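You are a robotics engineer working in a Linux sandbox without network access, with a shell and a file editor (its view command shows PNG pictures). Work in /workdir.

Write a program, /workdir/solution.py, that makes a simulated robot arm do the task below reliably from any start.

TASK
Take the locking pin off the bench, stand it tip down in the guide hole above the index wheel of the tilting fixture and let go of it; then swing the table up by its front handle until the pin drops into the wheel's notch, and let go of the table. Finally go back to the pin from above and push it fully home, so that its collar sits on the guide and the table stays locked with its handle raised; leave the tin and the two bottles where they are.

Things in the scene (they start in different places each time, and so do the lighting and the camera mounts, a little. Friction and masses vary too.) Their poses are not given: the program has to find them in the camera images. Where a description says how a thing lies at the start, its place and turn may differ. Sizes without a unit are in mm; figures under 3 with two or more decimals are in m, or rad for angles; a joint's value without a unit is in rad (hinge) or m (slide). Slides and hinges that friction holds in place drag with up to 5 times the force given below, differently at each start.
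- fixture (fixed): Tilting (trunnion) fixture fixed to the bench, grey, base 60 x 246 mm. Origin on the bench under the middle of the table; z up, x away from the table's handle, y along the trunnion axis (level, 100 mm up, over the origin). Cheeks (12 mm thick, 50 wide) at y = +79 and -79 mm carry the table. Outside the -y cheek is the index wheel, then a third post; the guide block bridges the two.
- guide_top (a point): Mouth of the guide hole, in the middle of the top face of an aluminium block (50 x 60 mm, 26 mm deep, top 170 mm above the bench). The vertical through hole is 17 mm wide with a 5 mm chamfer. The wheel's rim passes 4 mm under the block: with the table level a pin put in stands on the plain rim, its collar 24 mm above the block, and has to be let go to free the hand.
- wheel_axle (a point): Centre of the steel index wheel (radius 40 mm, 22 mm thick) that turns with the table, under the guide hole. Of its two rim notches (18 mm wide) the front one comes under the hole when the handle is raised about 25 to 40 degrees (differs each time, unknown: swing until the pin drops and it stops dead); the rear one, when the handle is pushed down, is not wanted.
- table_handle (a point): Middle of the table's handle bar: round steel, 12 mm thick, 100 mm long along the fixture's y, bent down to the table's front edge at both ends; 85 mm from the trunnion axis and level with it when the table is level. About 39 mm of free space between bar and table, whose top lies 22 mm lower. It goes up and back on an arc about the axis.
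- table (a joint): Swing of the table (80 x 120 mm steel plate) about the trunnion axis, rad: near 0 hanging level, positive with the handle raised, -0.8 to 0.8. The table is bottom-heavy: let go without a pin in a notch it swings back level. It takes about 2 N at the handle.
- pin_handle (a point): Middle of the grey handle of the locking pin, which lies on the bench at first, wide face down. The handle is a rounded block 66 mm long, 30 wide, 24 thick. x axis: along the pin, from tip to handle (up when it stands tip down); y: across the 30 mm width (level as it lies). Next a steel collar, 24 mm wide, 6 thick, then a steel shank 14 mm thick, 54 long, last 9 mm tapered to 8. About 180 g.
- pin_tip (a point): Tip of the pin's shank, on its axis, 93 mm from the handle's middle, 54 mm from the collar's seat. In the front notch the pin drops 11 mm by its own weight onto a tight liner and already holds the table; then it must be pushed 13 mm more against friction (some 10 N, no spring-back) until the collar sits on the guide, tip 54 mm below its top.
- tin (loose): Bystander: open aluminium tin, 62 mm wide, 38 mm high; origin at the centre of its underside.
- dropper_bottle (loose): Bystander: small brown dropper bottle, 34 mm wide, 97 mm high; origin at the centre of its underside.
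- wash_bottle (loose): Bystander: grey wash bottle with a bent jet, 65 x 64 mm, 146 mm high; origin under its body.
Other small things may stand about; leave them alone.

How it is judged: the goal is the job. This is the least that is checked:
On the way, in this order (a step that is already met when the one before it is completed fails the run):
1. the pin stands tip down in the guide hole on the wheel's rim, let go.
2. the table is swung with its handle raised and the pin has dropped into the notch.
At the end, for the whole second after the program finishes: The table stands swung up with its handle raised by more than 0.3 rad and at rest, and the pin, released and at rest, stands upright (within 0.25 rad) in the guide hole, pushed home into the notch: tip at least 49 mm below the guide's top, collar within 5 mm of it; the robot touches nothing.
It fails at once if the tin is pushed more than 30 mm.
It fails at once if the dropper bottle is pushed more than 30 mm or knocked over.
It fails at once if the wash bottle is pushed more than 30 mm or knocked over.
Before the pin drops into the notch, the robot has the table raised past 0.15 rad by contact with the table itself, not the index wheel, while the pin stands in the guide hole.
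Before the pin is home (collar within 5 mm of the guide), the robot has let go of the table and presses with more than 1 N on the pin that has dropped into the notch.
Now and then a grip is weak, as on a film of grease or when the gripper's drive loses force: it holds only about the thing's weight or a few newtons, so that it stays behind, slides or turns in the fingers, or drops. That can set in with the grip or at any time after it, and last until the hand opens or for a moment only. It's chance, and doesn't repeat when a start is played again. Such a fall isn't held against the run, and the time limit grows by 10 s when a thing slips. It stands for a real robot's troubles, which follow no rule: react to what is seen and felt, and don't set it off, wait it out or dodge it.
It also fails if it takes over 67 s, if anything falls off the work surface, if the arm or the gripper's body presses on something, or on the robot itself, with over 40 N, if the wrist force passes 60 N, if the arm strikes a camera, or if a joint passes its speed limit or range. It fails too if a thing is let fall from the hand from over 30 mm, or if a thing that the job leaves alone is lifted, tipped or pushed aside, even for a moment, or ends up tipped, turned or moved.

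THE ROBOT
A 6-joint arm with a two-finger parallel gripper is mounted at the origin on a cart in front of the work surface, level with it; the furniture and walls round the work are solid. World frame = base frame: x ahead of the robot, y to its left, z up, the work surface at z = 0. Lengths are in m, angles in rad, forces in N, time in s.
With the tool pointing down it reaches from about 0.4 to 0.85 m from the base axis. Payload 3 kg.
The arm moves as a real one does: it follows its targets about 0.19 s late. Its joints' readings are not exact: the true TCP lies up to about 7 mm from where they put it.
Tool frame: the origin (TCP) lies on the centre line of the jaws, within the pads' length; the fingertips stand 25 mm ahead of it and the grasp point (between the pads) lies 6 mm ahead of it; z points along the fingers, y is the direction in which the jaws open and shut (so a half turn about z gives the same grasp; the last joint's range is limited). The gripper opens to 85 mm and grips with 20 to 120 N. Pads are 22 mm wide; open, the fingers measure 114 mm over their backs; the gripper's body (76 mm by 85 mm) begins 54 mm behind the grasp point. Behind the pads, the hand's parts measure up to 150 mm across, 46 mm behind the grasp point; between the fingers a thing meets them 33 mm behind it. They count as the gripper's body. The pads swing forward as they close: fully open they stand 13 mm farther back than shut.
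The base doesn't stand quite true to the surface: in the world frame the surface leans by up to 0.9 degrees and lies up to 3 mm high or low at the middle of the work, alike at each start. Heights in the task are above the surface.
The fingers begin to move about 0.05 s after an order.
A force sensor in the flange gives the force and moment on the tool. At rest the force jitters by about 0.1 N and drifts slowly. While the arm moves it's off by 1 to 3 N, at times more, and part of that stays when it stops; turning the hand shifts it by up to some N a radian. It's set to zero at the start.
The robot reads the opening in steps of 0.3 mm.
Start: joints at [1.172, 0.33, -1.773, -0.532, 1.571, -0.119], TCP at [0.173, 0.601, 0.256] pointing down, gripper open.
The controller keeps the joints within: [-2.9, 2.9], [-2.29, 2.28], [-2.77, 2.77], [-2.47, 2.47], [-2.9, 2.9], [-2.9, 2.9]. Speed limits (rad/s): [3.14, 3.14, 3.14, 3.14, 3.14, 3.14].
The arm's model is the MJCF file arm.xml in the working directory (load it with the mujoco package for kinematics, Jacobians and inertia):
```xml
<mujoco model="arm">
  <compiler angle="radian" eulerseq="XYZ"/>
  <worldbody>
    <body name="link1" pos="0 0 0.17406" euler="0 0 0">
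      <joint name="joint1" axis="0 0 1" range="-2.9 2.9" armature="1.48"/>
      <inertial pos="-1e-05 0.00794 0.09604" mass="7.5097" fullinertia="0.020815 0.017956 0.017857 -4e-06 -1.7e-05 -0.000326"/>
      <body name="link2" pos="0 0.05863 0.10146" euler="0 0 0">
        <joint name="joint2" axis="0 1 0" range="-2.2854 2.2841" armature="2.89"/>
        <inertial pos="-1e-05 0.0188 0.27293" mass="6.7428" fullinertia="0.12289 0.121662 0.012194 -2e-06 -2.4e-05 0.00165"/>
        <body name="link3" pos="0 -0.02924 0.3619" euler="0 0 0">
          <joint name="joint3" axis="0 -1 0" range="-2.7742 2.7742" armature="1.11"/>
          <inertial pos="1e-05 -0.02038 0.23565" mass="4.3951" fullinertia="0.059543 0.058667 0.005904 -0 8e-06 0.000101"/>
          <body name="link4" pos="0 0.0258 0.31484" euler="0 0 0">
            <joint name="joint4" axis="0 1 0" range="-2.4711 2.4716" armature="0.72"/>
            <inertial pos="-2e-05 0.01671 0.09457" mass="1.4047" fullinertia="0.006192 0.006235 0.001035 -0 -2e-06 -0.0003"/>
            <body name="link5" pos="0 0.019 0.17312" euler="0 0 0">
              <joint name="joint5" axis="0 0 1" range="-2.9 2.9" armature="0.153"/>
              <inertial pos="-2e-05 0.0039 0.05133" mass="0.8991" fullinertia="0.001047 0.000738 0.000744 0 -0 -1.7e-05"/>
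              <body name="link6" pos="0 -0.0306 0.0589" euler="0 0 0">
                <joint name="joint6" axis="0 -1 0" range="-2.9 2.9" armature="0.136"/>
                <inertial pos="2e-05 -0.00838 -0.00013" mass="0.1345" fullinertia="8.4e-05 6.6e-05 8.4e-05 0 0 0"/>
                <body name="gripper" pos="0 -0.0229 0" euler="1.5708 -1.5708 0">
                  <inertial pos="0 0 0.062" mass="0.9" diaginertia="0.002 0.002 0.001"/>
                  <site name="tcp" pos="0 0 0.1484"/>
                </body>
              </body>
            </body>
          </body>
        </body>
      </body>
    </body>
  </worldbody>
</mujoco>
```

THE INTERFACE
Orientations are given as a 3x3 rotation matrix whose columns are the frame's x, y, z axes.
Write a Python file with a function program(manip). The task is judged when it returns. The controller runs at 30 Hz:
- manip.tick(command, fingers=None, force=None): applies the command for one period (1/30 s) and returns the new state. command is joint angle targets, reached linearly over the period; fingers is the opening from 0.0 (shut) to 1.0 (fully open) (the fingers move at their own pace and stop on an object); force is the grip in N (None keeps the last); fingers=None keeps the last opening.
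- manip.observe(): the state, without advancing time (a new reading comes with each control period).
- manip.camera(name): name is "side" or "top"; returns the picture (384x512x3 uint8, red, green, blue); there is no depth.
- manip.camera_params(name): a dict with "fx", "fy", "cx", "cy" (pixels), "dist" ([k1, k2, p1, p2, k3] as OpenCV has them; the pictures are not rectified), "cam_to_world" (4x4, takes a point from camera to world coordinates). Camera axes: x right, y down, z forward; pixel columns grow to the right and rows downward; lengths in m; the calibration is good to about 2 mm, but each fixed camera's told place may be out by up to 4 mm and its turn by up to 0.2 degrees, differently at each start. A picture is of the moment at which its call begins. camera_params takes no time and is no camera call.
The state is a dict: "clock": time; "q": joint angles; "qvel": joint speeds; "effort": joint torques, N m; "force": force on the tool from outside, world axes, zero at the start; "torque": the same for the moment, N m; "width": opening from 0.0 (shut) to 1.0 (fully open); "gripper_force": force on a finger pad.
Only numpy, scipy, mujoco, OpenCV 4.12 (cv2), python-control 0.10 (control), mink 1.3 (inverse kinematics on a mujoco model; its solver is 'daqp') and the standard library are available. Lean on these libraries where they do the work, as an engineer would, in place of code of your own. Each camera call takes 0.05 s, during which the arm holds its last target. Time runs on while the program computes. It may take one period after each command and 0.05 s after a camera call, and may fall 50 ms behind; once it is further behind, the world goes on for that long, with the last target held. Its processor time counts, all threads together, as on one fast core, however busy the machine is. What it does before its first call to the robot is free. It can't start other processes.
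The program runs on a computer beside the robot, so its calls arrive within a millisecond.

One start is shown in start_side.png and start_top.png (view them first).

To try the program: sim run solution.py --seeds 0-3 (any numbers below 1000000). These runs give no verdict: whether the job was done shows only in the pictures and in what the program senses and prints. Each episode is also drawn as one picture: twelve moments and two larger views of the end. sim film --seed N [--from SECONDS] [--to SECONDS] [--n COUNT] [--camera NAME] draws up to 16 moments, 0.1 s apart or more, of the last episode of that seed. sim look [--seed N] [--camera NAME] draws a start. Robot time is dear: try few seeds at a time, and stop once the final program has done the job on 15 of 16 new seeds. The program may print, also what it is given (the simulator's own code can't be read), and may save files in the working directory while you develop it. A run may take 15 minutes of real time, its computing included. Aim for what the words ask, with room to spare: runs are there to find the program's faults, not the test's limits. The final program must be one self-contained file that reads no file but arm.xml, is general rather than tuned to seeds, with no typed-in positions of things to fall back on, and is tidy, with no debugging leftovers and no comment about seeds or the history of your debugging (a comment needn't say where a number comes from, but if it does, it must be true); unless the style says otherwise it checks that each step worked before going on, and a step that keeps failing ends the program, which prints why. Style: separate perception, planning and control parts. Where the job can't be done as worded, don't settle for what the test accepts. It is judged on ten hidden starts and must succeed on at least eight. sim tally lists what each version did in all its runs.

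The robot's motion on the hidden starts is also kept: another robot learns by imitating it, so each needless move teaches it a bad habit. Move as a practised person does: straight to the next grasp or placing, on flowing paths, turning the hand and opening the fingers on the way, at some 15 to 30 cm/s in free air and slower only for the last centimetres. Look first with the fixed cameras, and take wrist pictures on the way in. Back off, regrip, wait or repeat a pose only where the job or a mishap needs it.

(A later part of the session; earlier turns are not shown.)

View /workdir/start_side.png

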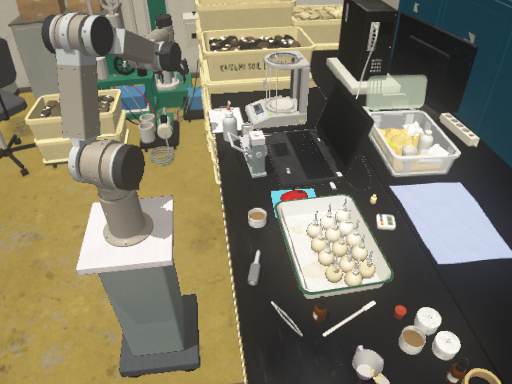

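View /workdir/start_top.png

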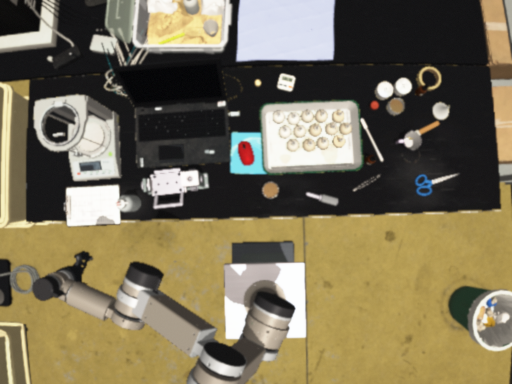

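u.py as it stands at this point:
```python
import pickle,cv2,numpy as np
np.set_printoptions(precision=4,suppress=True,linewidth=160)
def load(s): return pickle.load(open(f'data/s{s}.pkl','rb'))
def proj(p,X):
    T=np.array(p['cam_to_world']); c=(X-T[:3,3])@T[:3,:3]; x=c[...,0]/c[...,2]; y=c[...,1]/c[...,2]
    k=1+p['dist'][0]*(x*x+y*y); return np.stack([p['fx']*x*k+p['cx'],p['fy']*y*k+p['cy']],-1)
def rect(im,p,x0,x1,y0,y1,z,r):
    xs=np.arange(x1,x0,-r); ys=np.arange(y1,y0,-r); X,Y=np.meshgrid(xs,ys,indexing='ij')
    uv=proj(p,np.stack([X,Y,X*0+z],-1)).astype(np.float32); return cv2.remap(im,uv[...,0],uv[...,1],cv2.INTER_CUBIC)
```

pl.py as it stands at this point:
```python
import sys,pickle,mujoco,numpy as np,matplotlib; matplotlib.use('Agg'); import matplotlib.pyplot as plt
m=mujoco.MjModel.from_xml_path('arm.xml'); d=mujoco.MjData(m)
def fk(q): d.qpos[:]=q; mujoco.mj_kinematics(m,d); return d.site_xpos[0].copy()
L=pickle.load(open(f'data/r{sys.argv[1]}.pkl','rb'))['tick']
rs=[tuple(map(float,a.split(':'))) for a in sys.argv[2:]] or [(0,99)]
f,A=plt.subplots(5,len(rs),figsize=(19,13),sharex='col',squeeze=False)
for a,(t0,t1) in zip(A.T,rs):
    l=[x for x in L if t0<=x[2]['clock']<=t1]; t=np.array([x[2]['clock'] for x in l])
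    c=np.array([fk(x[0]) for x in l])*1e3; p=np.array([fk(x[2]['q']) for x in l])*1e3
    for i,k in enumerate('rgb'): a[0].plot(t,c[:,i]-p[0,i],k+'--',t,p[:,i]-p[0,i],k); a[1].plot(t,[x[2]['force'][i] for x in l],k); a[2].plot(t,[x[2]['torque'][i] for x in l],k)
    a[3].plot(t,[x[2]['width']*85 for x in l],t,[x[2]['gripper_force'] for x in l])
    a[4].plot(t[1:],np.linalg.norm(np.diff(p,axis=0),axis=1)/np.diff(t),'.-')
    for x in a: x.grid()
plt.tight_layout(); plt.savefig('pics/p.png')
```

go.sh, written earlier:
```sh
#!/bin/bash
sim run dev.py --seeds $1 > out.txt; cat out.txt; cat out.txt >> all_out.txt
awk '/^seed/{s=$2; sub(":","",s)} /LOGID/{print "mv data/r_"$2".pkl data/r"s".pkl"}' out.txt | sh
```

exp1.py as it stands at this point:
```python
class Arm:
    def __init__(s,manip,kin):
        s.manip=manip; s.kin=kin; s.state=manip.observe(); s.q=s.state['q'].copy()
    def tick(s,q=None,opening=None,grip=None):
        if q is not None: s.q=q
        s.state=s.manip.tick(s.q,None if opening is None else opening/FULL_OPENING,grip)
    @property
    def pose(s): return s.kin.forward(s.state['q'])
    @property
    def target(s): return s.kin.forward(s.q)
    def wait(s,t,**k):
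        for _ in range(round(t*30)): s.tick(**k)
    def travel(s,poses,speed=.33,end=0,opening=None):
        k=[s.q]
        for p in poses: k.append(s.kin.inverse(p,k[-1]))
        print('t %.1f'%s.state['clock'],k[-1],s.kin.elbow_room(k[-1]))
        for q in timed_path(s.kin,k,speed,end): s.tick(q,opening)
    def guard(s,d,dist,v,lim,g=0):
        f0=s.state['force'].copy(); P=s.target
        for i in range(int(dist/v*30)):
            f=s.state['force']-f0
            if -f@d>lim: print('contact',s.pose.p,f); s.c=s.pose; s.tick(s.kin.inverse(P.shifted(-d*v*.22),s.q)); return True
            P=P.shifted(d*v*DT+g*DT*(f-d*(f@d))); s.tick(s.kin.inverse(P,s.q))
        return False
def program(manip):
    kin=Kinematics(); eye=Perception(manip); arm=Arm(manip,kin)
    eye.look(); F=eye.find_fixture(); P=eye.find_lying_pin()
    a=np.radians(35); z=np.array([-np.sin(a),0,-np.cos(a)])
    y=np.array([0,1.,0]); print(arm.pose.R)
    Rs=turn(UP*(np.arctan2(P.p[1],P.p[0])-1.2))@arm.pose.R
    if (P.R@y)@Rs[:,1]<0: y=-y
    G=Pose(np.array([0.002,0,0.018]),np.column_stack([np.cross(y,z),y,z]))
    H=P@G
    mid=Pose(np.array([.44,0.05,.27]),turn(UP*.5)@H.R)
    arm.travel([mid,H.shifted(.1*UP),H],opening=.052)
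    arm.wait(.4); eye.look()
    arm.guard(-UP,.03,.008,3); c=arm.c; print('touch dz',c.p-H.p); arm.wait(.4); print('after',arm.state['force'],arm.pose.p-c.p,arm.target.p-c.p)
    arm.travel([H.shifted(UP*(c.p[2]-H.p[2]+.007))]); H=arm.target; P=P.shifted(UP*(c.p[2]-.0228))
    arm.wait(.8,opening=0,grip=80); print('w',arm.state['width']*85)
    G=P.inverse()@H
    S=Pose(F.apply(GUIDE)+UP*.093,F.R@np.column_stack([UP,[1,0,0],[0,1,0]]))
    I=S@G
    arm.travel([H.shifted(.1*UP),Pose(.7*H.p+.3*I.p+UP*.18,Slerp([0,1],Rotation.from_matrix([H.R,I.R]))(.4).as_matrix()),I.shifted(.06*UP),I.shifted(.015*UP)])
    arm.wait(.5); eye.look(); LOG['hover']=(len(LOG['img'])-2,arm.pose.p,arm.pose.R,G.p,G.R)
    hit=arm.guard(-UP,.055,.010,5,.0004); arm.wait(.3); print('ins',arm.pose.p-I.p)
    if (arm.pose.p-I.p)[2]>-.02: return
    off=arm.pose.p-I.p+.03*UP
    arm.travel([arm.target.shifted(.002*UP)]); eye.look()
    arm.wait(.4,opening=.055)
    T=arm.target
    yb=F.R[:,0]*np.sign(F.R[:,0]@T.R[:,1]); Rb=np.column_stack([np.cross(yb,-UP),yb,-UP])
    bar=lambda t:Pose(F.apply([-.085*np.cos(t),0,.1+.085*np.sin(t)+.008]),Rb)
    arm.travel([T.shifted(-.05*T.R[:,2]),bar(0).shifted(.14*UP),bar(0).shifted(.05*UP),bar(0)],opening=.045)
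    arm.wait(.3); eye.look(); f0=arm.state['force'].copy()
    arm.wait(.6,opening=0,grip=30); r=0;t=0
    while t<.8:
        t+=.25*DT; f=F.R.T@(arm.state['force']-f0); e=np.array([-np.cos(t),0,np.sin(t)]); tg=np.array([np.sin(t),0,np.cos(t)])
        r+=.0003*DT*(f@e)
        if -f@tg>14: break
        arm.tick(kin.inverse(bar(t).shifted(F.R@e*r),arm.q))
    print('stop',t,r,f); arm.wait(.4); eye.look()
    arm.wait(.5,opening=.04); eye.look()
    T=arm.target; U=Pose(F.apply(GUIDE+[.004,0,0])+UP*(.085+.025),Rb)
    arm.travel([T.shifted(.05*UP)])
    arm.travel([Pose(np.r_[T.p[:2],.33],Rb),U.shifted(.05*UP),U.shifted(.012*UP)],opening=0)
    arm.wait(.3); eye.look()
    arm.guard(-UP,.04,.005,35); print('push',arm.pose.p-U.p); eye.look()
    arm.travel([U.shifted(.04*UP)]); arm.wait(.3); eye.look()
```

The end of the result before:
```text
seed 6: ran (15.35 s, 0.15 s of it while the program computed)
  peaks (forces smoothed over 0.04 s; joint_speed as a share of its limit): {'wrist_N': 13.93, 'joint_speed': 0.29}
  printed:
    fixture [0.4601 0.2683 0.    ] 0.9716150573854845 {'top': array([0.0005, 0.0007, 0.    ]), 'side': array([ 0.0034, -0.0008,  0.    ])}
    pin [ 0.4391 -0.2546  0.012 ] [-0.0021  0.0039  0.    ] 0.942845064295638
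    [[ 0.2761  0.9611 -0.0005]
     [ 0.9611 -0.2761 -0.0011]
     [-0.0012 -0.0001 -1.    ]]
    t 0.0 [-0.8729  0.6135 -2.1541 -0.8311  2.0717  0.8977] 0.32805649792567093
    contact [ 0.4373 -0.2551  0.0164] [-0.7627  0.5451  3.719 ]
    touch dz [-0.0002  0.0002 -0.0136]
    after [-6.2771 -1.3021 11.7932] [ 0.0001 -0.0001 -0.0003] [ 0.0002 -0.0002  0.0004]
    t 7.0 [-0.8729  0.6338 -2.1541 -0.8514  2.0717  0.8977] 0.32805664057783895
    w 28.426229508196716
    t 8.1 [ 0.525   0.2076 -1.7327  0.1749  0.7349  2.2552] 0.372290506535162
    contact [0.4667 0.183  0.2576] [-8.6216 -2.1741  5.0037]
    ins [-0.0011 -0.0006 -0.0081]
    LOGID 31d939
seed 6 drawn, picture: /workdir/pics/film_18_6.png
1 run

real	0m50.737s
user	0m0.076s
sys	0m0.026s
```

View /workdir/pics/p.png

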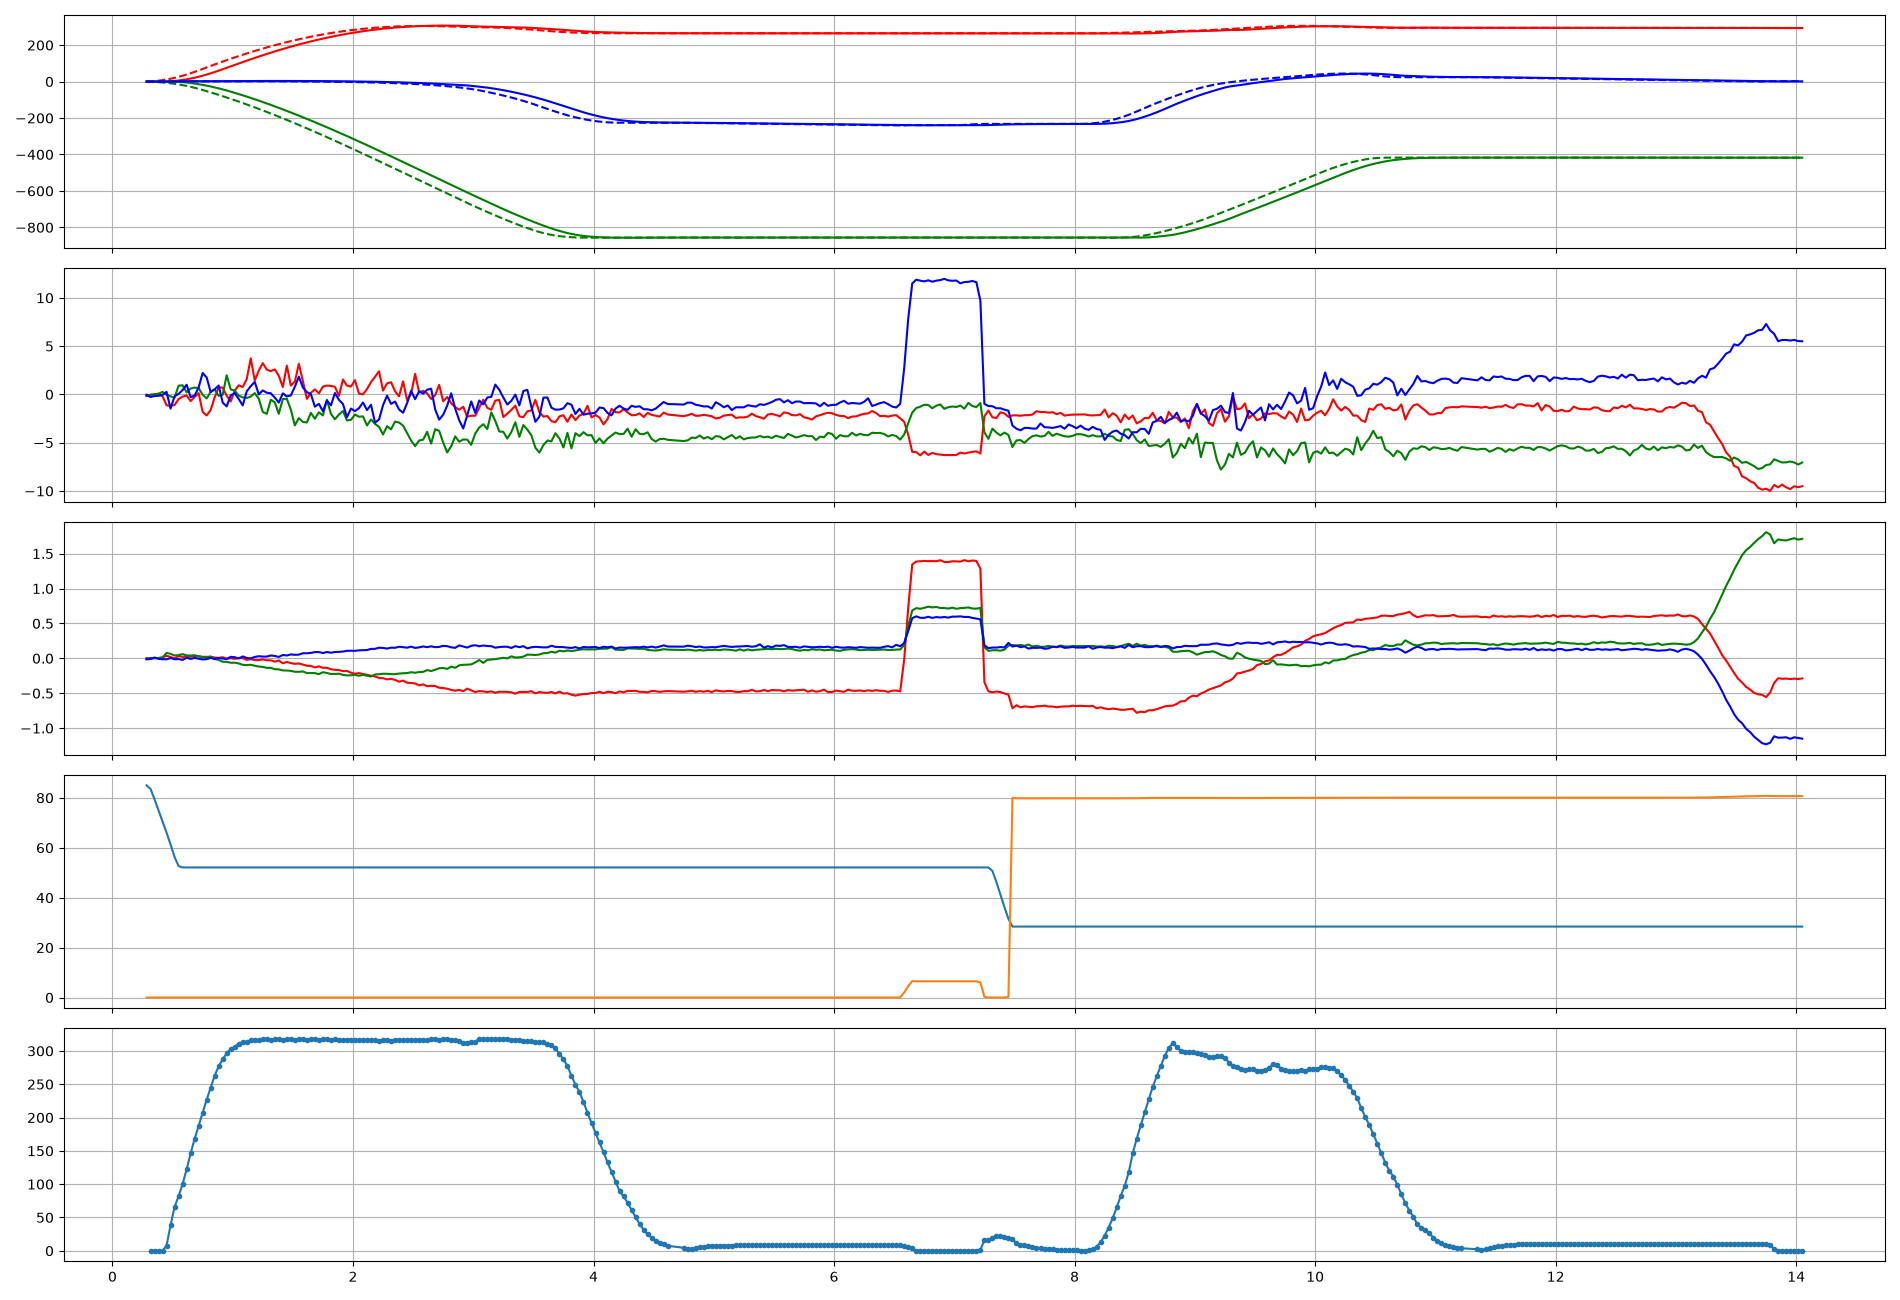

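```bash
cd /workdir; cat > im.py <<'E'
import sys; from u import *
L=pickle.load(open(f'data/r{sys.argv[1]}.pkl','rb')); c=np.array(eval(sys.argv[2])); idx=list(map(int,sys.argv[3:]))
cols=[]
for i in idx:
    col=[]
    for n,st,im in L['img'][2*i:2*i+2]:
        u,v=proj(L['p'][n],c).astype(int); col.append(cv2.resize(im[v-45:v+45,u-45:u+45],None,fx=min(7,20/len(idx)),fy=min(7,20/len(idx)),interpolation=cv2.INTER_CUBIC))
    cols.append(np.vstack(col))
cv2.imwrite('pics/v.png',np.hstack(cols)[...,::-1])
E
python im.py 6 "(.46,.2,.2)" 0 2
python - <<'E'
from u import *
L=pickle.load(open('data/r6.pkl','rb'))['tick']
t=np.array([x[2]['clock'] for x in L]); c=np.array([x[0] for x in L]); q=np.array([x[2]['q'] for x in L])
from scipy.optimize import least_squares; from scipy.signal import lsim
T=np.arange(t[0],t[-1],.002)
def r(x):
    u=np.interp(T-x[0],t,c[:,1])-c[0,1]; y=lsim(([1],np.polymul([x[1],1],[x[2],1])),u,T-T[0])[1]; return np.interp(t,T,y)+c[0,1]-q[:,1]
o=least_squares(r,[.05,.1,.03]); print(o.x,o.fun.std(), q[-6:].std(0))
E
```

View /workdir/pics/v.png

View /workdir/pics/film_18_6.png

```text
[0.0349 0.0801 0.08  ] 0.003223187031824178 [0. 0. 0. 0. 0. 0.]
```

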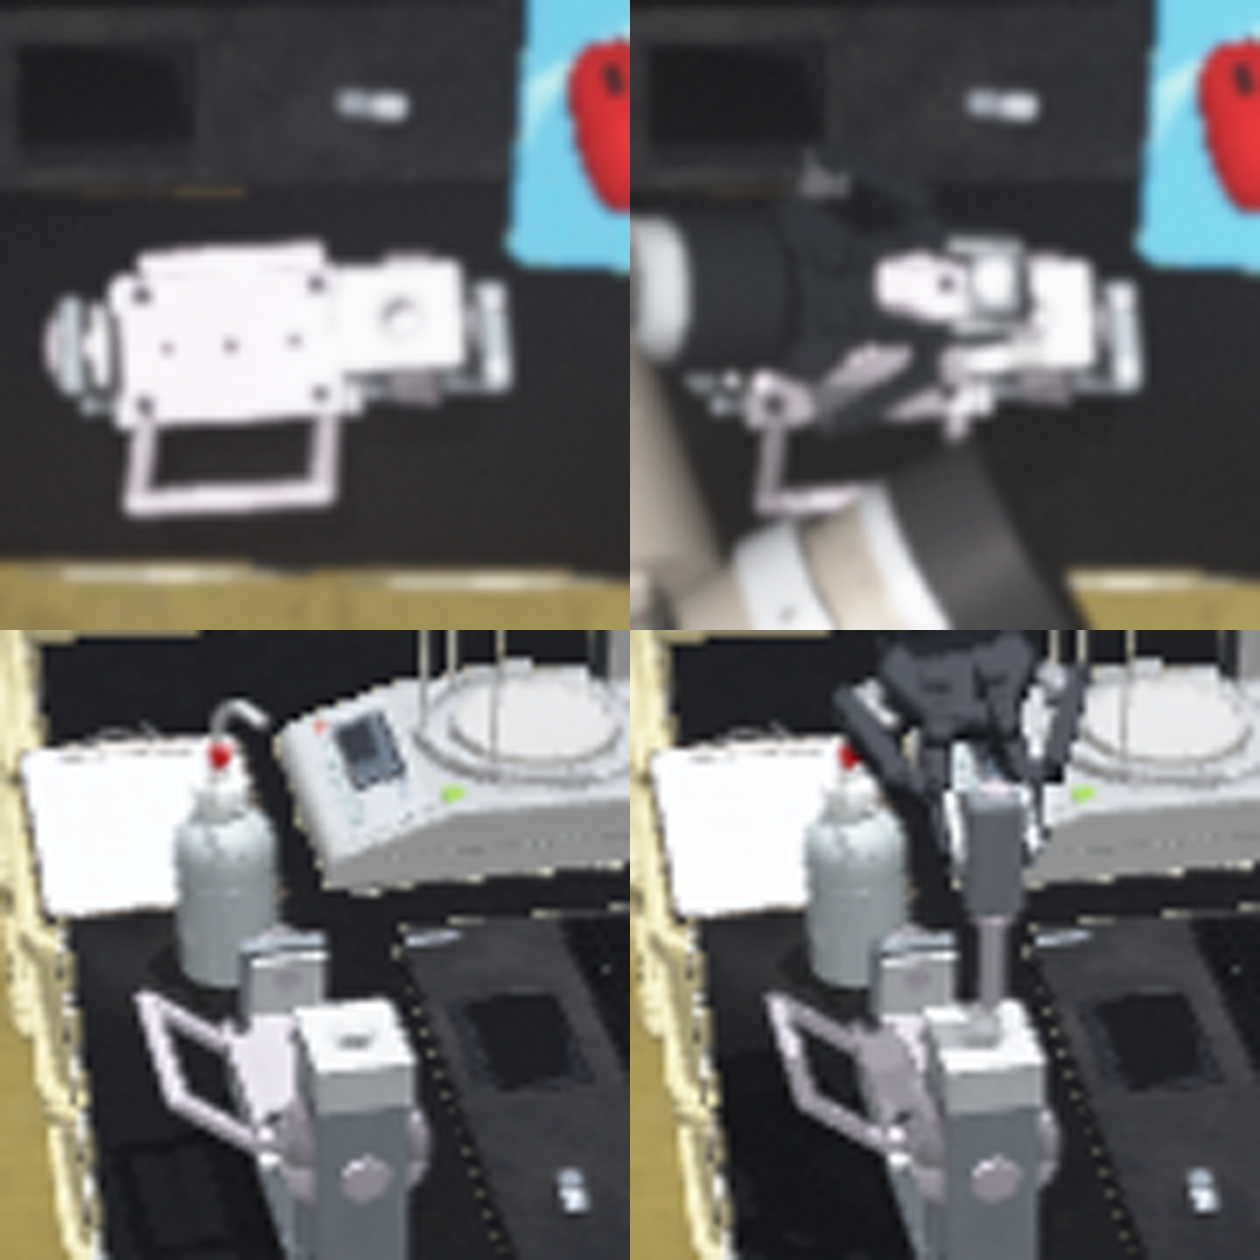

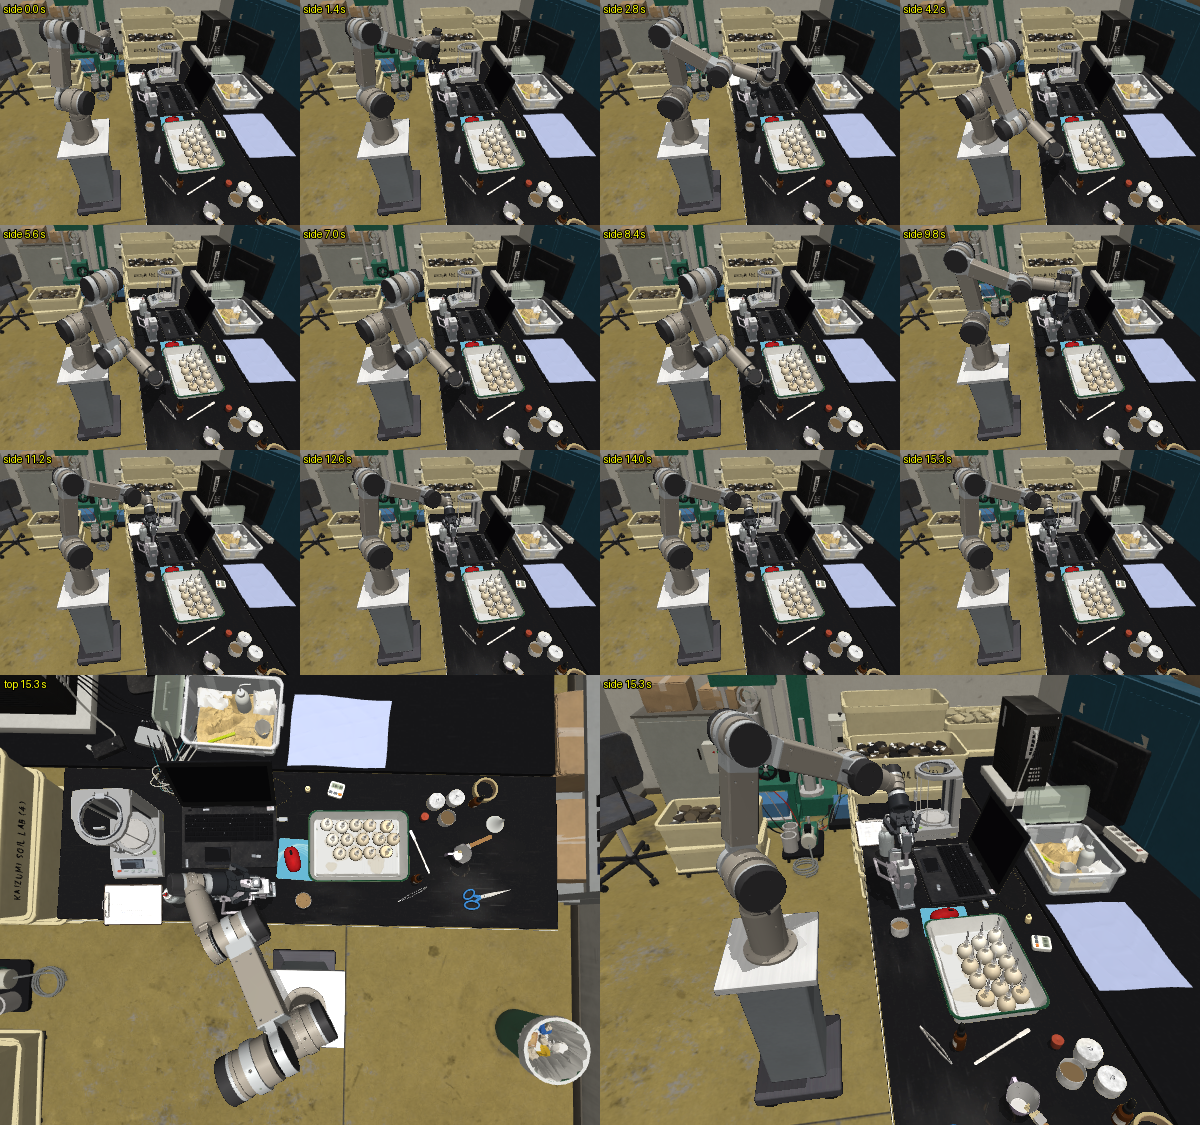

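```bash
cd /workdir; python - <<'E'
s=open('exp1.py').read()
s=s.replace("F.R@np.column_stack([UP,[1,0,0],[0,1,0]])","turn(UP*np.arctan2(*F.apply(GUIDE)[1::-1]))@np.column_stack([UP,[1,0,0],[0,1,0]])")
s=s.replace("hit=arm.guard(-UP,.055,.010,5,.0004);","""f0=arm.state['force'].copy(); T=arm.target; vp=np.zeros(3)
    for i in range(200):
        f=arm.state['force']-f0; l=f*[1,1,0]; n=np.linalg.norm(l)
        v=.0012*l*max(0,1-.7/(n+1e-9))-UP*.018*max(0,1-np.linalg.norm(f)/12); v=.5*v+.5*vp
        end=f[2]>5 and n<.35*f[2]
        if end: v=v*0
        T=T.shifted(v*DT+.16*(v-vp)); vp=v; arm.tick(kin.inverse(T,arm.q))
        if end: break
   """)
s=s.replace(".1+.085*np.sin(t)+.008]),Rb)",".1+.085*np.sin(t)+.008])+off*[1,1,0]-.005*UP,Rb)").replace("UP*(.085+.025),Rb)","UP*(.085+.025)+off*[1,1,0],Rb)").replace(".04,.005,35",".04,.007,35").replace("H.shifted(.1*UP),H]","H.shifted(.1*UP),H]").replace("opening=.052","opening=.056")
open('exp1.py','w').write(s)
E
cat src/[a-d]_*.py exp1.py wrap.py > dev.py; time ./go.sh 1-4; python pl.py 1 11:15.5 16.5:22 22:40
```

View /workdir/pics/p.png

```text
seed 1: ran (32.37 s, 0.13 s of it while the program computed)
  peaks (forces smoothed over 0.04 s; joint_speed as a share of its limit): {'wrist_N': 42.87, 'joint_speed': 0.49}
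  printed:
    fixture [0.4704 0.2653 0.    ] 0.9464662384060333 {'top': array([ 0.0001, -0.0002,  0.    ]), 'side': array([ 0.0043, -0.0145,  0.    ])}
    pin [ 0.4151 -0.2369  0.012 ] [-0.0009  0.0046  0.    ] 0.9401251912281977
    [[ 0.2761  0.9611 -0.0005]
     [ 0.9611 -0.2761 -0.0011]
     [-0.0012 -0.0002 -1.    ]]
    t 0.0 [-0.9135  0.6486 -2.3724 -1.2065  2.1367 -2.005 ] 0.2623654266446004
    contact [ 0.4136 -0.2372  0.0163] [-1.2442  0.6975  3.6896]
    touch dz [-0.      0.0001 -0.0137]
    after [-5.8831  2.7497 11.4053] [ 0.0001 -0.0001 -0.0003] [ 0.     -0.0001  0.0003]
    t 7.1 [-0.9135  0.6752 -2.37   -1.2308  2.1367 -2.005 ] 0.26236590430008244
    w 28.14754098360655
    t 8.1 [ 0.5232  0.1817 -1.9668 -0.2993  0.6392 -1.2288] 0.3337397352945991
    ins [ 0.0004 -0.0001 -0.0329]
    t 14.5 [ 0.5234  0.2672 -2.039  -0.4569  0.6392 -1.2285] 0.3336235029915299
    t 15.1 [ 0.3924  0.3964 -2.4878 -1.3133  1.5708 -1.4619] 0.22670718304082021
    stop 0.8083333333333329 0.0038077285050323807 [-11.1371  -3.103   -0.6724]
    t 22.2 [ 0.387   0.0437 -2.2917 -0.7646  1.5708 -1.4673] 0.24919987706347407
    t 23.0 [ 0.1807  0.0358 -2.0075 -0.4725  1.5708 -1.6737] 0.2984531923531864
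    contact [0.5057 0.1675 0.2626] [-10.1864  -7.1     36.4563]
    push [ 0.0024  0.0002 -0.0174]
    t 29.9 [ 0.1807  0.0012 -1.9453 -0.3757  1.5708 -1.6737] 0.2984549970693093
    LOGID 5e78a4
seed 2: ran (32.75 s, 0.18 s of it while the program computed)
  peaks (forces smoothed over 0.04 s; joint_speed as a share of its limit): {'wrist_N': 41.62, 'joint_speed': 0.51}
  printed:
    fixture [0.4526 0.2604 0.    ] 0.9533397048304338 {'top': array([0.0002, 0.0002, 0.    ]), 'side': array([-0.003 , -0.0006,  0.    ])}
    pin [ 0.4104 -0.2325  0.012 ] [0.0007 0.0033 0.    ] 0.8596991009819365
    [[ 0.2761  0.9611 -0.0005]
     [ 0.9611 -0.2761 -0.0011]
     [-0.0012 -0.0001 -1.    ]]
    t 0.0 [-0.9144  0.6433 -2.3886 -1.2141  2.1354 -2.0113] 0.2575375791575012
    contact [ 0.4097 -0.2332  0.0163] [-1.8816  0.8434  4.1366]
    touch dz [-0.      0.0001 -0.0137]
    after [-5.6351  3.7175 14.4136] [ 0.0001 -0.0001 -0.0003] [ 0.     -0.      0.0003]
    t 7.1 [-0.9144  0.6704 -2.3863 -1.2388  2.1354 -2.0113] 0.2575381327860133
    w 28.14754098360655
    t 8.1 [ 0.5565  0.0578 -2.0903 -0.2743  0.6447 -1.198 ] 0.290019764421474
    ins [-0.0029 -0.0014 -0.0349]
    t 15.1 [ 0.5579  0.1433 -2.1879 -0.4556  0.6451 -1.1957] 0.2851985029149076
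    t 15.7 [ 0.4535  0.3849 -2.5198 -1.3339  1.5708 -1.1021] 0.21689561128913165
    stop 0.8083333333333329 0.0010719464278865524 [-13.4399   5.4032   0.2844]
    t 22.8 [ 0.4286  0.0162 -2.3293 -0.7747  1.5708 -1.127 ] 0.23735272028447824
    t 23.5 [ 0.1763 -0.1137 -2.1495 -0.4651  1.5708 -1.3793] 0.24661210811925668
    contact [0.454  0.1567 0.2631] [-11.6728   1.257   35.3389]
    push [ 0.0021  0.0008 -0.0169]
    t 30.2 [ 0.1763 -0.15   -2.0827 -0.3619  1.5708 -1.3793] 0.24661401992085855
    LOGID 2b3ecc
seed 3: ran (32.02 s, 0.26 s of it while the program computed)
  peaks (forces smoothed over 0.04 s; joint_speed as a share of its limit): {'wrist_N': 45.5, 'joint_speed': 0.5}
  printed:
    fixture [0.4527 0.3051 0.    ] 0.9754442579705556 {'top': array([0.0005, 0.0006, 0.    ]), 'side': array([ 0.0013, -0.0078,  0.    ])}
    pin [ 0.403  -0.1786  0.012 ] [-0.0003  0.0071  0.    ] 0.9179288416977547
    [[ 0.2761  0.9611 -0.0005]
     [ 0.9611 -0.2761 -0.0011]
     [-0.0012 -0.0002 -1.    ]]
    t 0.0 [-0.8263  0.5607 -2.4249 -1.0829  2.0936  0.9666] 0.24759983542677916
    contact [ 0.4016 -0.1777  0.0165] [-0.321   0.0976  5.9647]
    touch dz [-0.0007  0.0006 -0.0135]
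    after [-6.0261  1.5819 15.8156] [ 0.0001 -0.0001 -0.0003] [ 0.0007 -0.0006  0.0006]
    t 6.9 [-0.8263  0.5879 -2.4242 -1.1094  2.0936  0.9667] 0.24760083156308835
    w 28.426229508196716
    t 8.0 [ 0.6162  0.1442 -2.0065 -0.2944  0.6407  1.9218] 0.32017062651437583
    ins [ 0.0004  0.003  -0.0279]
    t 14.2 [ 0.6205  0.2244 -2.0666 -0.4292  0.6419  1.9286] 0.3219598759626039
    t 14.9 [ 0.5158  0.4136 -2.4413 -1.2842  1.5708  1.9273] 0.24087703484653863
    stop 0.8083333333333329 0.0005468986844699079 [-11.2317   0.731    1.864 ]
    t 21.9 [ 0.4973  0.0873 -2.254  -0.7705  1.5708  1.9088] 0.2633152901672141
    t 22.7 [ 0.2682 -0.0024 -2.0466 -0.4734  1.5708  1.6797] 0.28474081664209727
    contact [0.4753 0.2082 0.2626] [-10.4562  -0.4245  35.202 ]
    push [ 0.002   0.0012 -0.0174]
    t 29.5 [ 0.2682 -0.0377 -1.9833 -0.3748  1.5708  1.6797] 0.28474264434894425
    LOGID 7ff74d
seed 4: ran (32.17 s, 0.23 s of it while the program computed)
  peaks (forces smoothed over 0.04 s; joint_speed as a share of its limit): {'wrist_N': 41.74, 'joint_speed': 0.51}
  printed:
    fixture [0.4518 0.2379 0.    ] 0.9776592462229329 {'top': array([0.0002, 0.0004, 0.    ]), 'side': array([ 0.0009, -0.0079,  0.    ])}
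    pin [ 0.401  -0.2584  0.012 ] [0.0025 0.0024 0.    ] 0.9384726396917442
    [[ 0.2761  0.9611 -0.0005]
     [ 0.9611 -0.2761 -0.0011]
     [-0.0012 -0.0002 -1.    ]]
    t 0.0 [-0.9055  0.5569 -2.1404 -0.6662  1.9878  0.6849] 0.33122949145192676
    contact [ 0.402  -0.2597  0.016 ] [-0.706   0.7402  3.5492]
    touch dz [ 0.    -0.    -0.014]
    after [ 0.3137  5.2402 14.8189] [ 0.0001 -0.0001 -0.0003] [-0.      0.      0.0003]
    t 7.2 [-0.9055  0.5777 -2.1419 -0.6885  1.9878  0.6849] 0.3312296570273354
    w 28.426229508196716
    t 8.2 [ 0.5161  0.0352 -2.1102 -0.267   0.6458  1.9495] 0.28246583050999785
    ins [ 0.0008  0.     -0.0309]
    t 14.4 [ 0.5161  0.1249 -2.1886 -0.435   0.6458  1.9495] 0.2824444886130486
    t 15.0 [ 0.4084  0.3749 -2.5485 -1.3526  1.5708  2.003 ] 0.20812492370409383
    stop 0.8083333333333329 0.001452650746724653 [-17.0034   3.9922   3.949 ]
    t 22.1 [ 0.3851 -0.0088 -2.3533 -0.7736  1.5708  1.9797] 0.22878706673484697
    t 22.9 [ 0.1313 -0.1269 -2.1607 -0.463   1.5708  1.7259] 0.24226752010808178
    contact [0.4563 0.1357 0.263 ] [-10.0989   1.8321  35.0839]
    push [ 0.0022  0.0009 -0.0171]
    t 29.7 [ 0.1313 -0.1633 -2.0934 -0.3593  1.5708  1.7259] 0.24226944084353
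    LOGID 91698f
seed 1 drawn, picture: /workdir/pics/film_22_1.png
seed 2 drawn, picture: /workdir/pics/film_22_2.png
seed 3 drawn, picture: /workdir/pics/film_22_3.png
seed 4 drawn, picture: /workdir/pics/film_22_4.png
4 run

real	2m3.832s
user	0m0.061s
sys	0m0.035s
```

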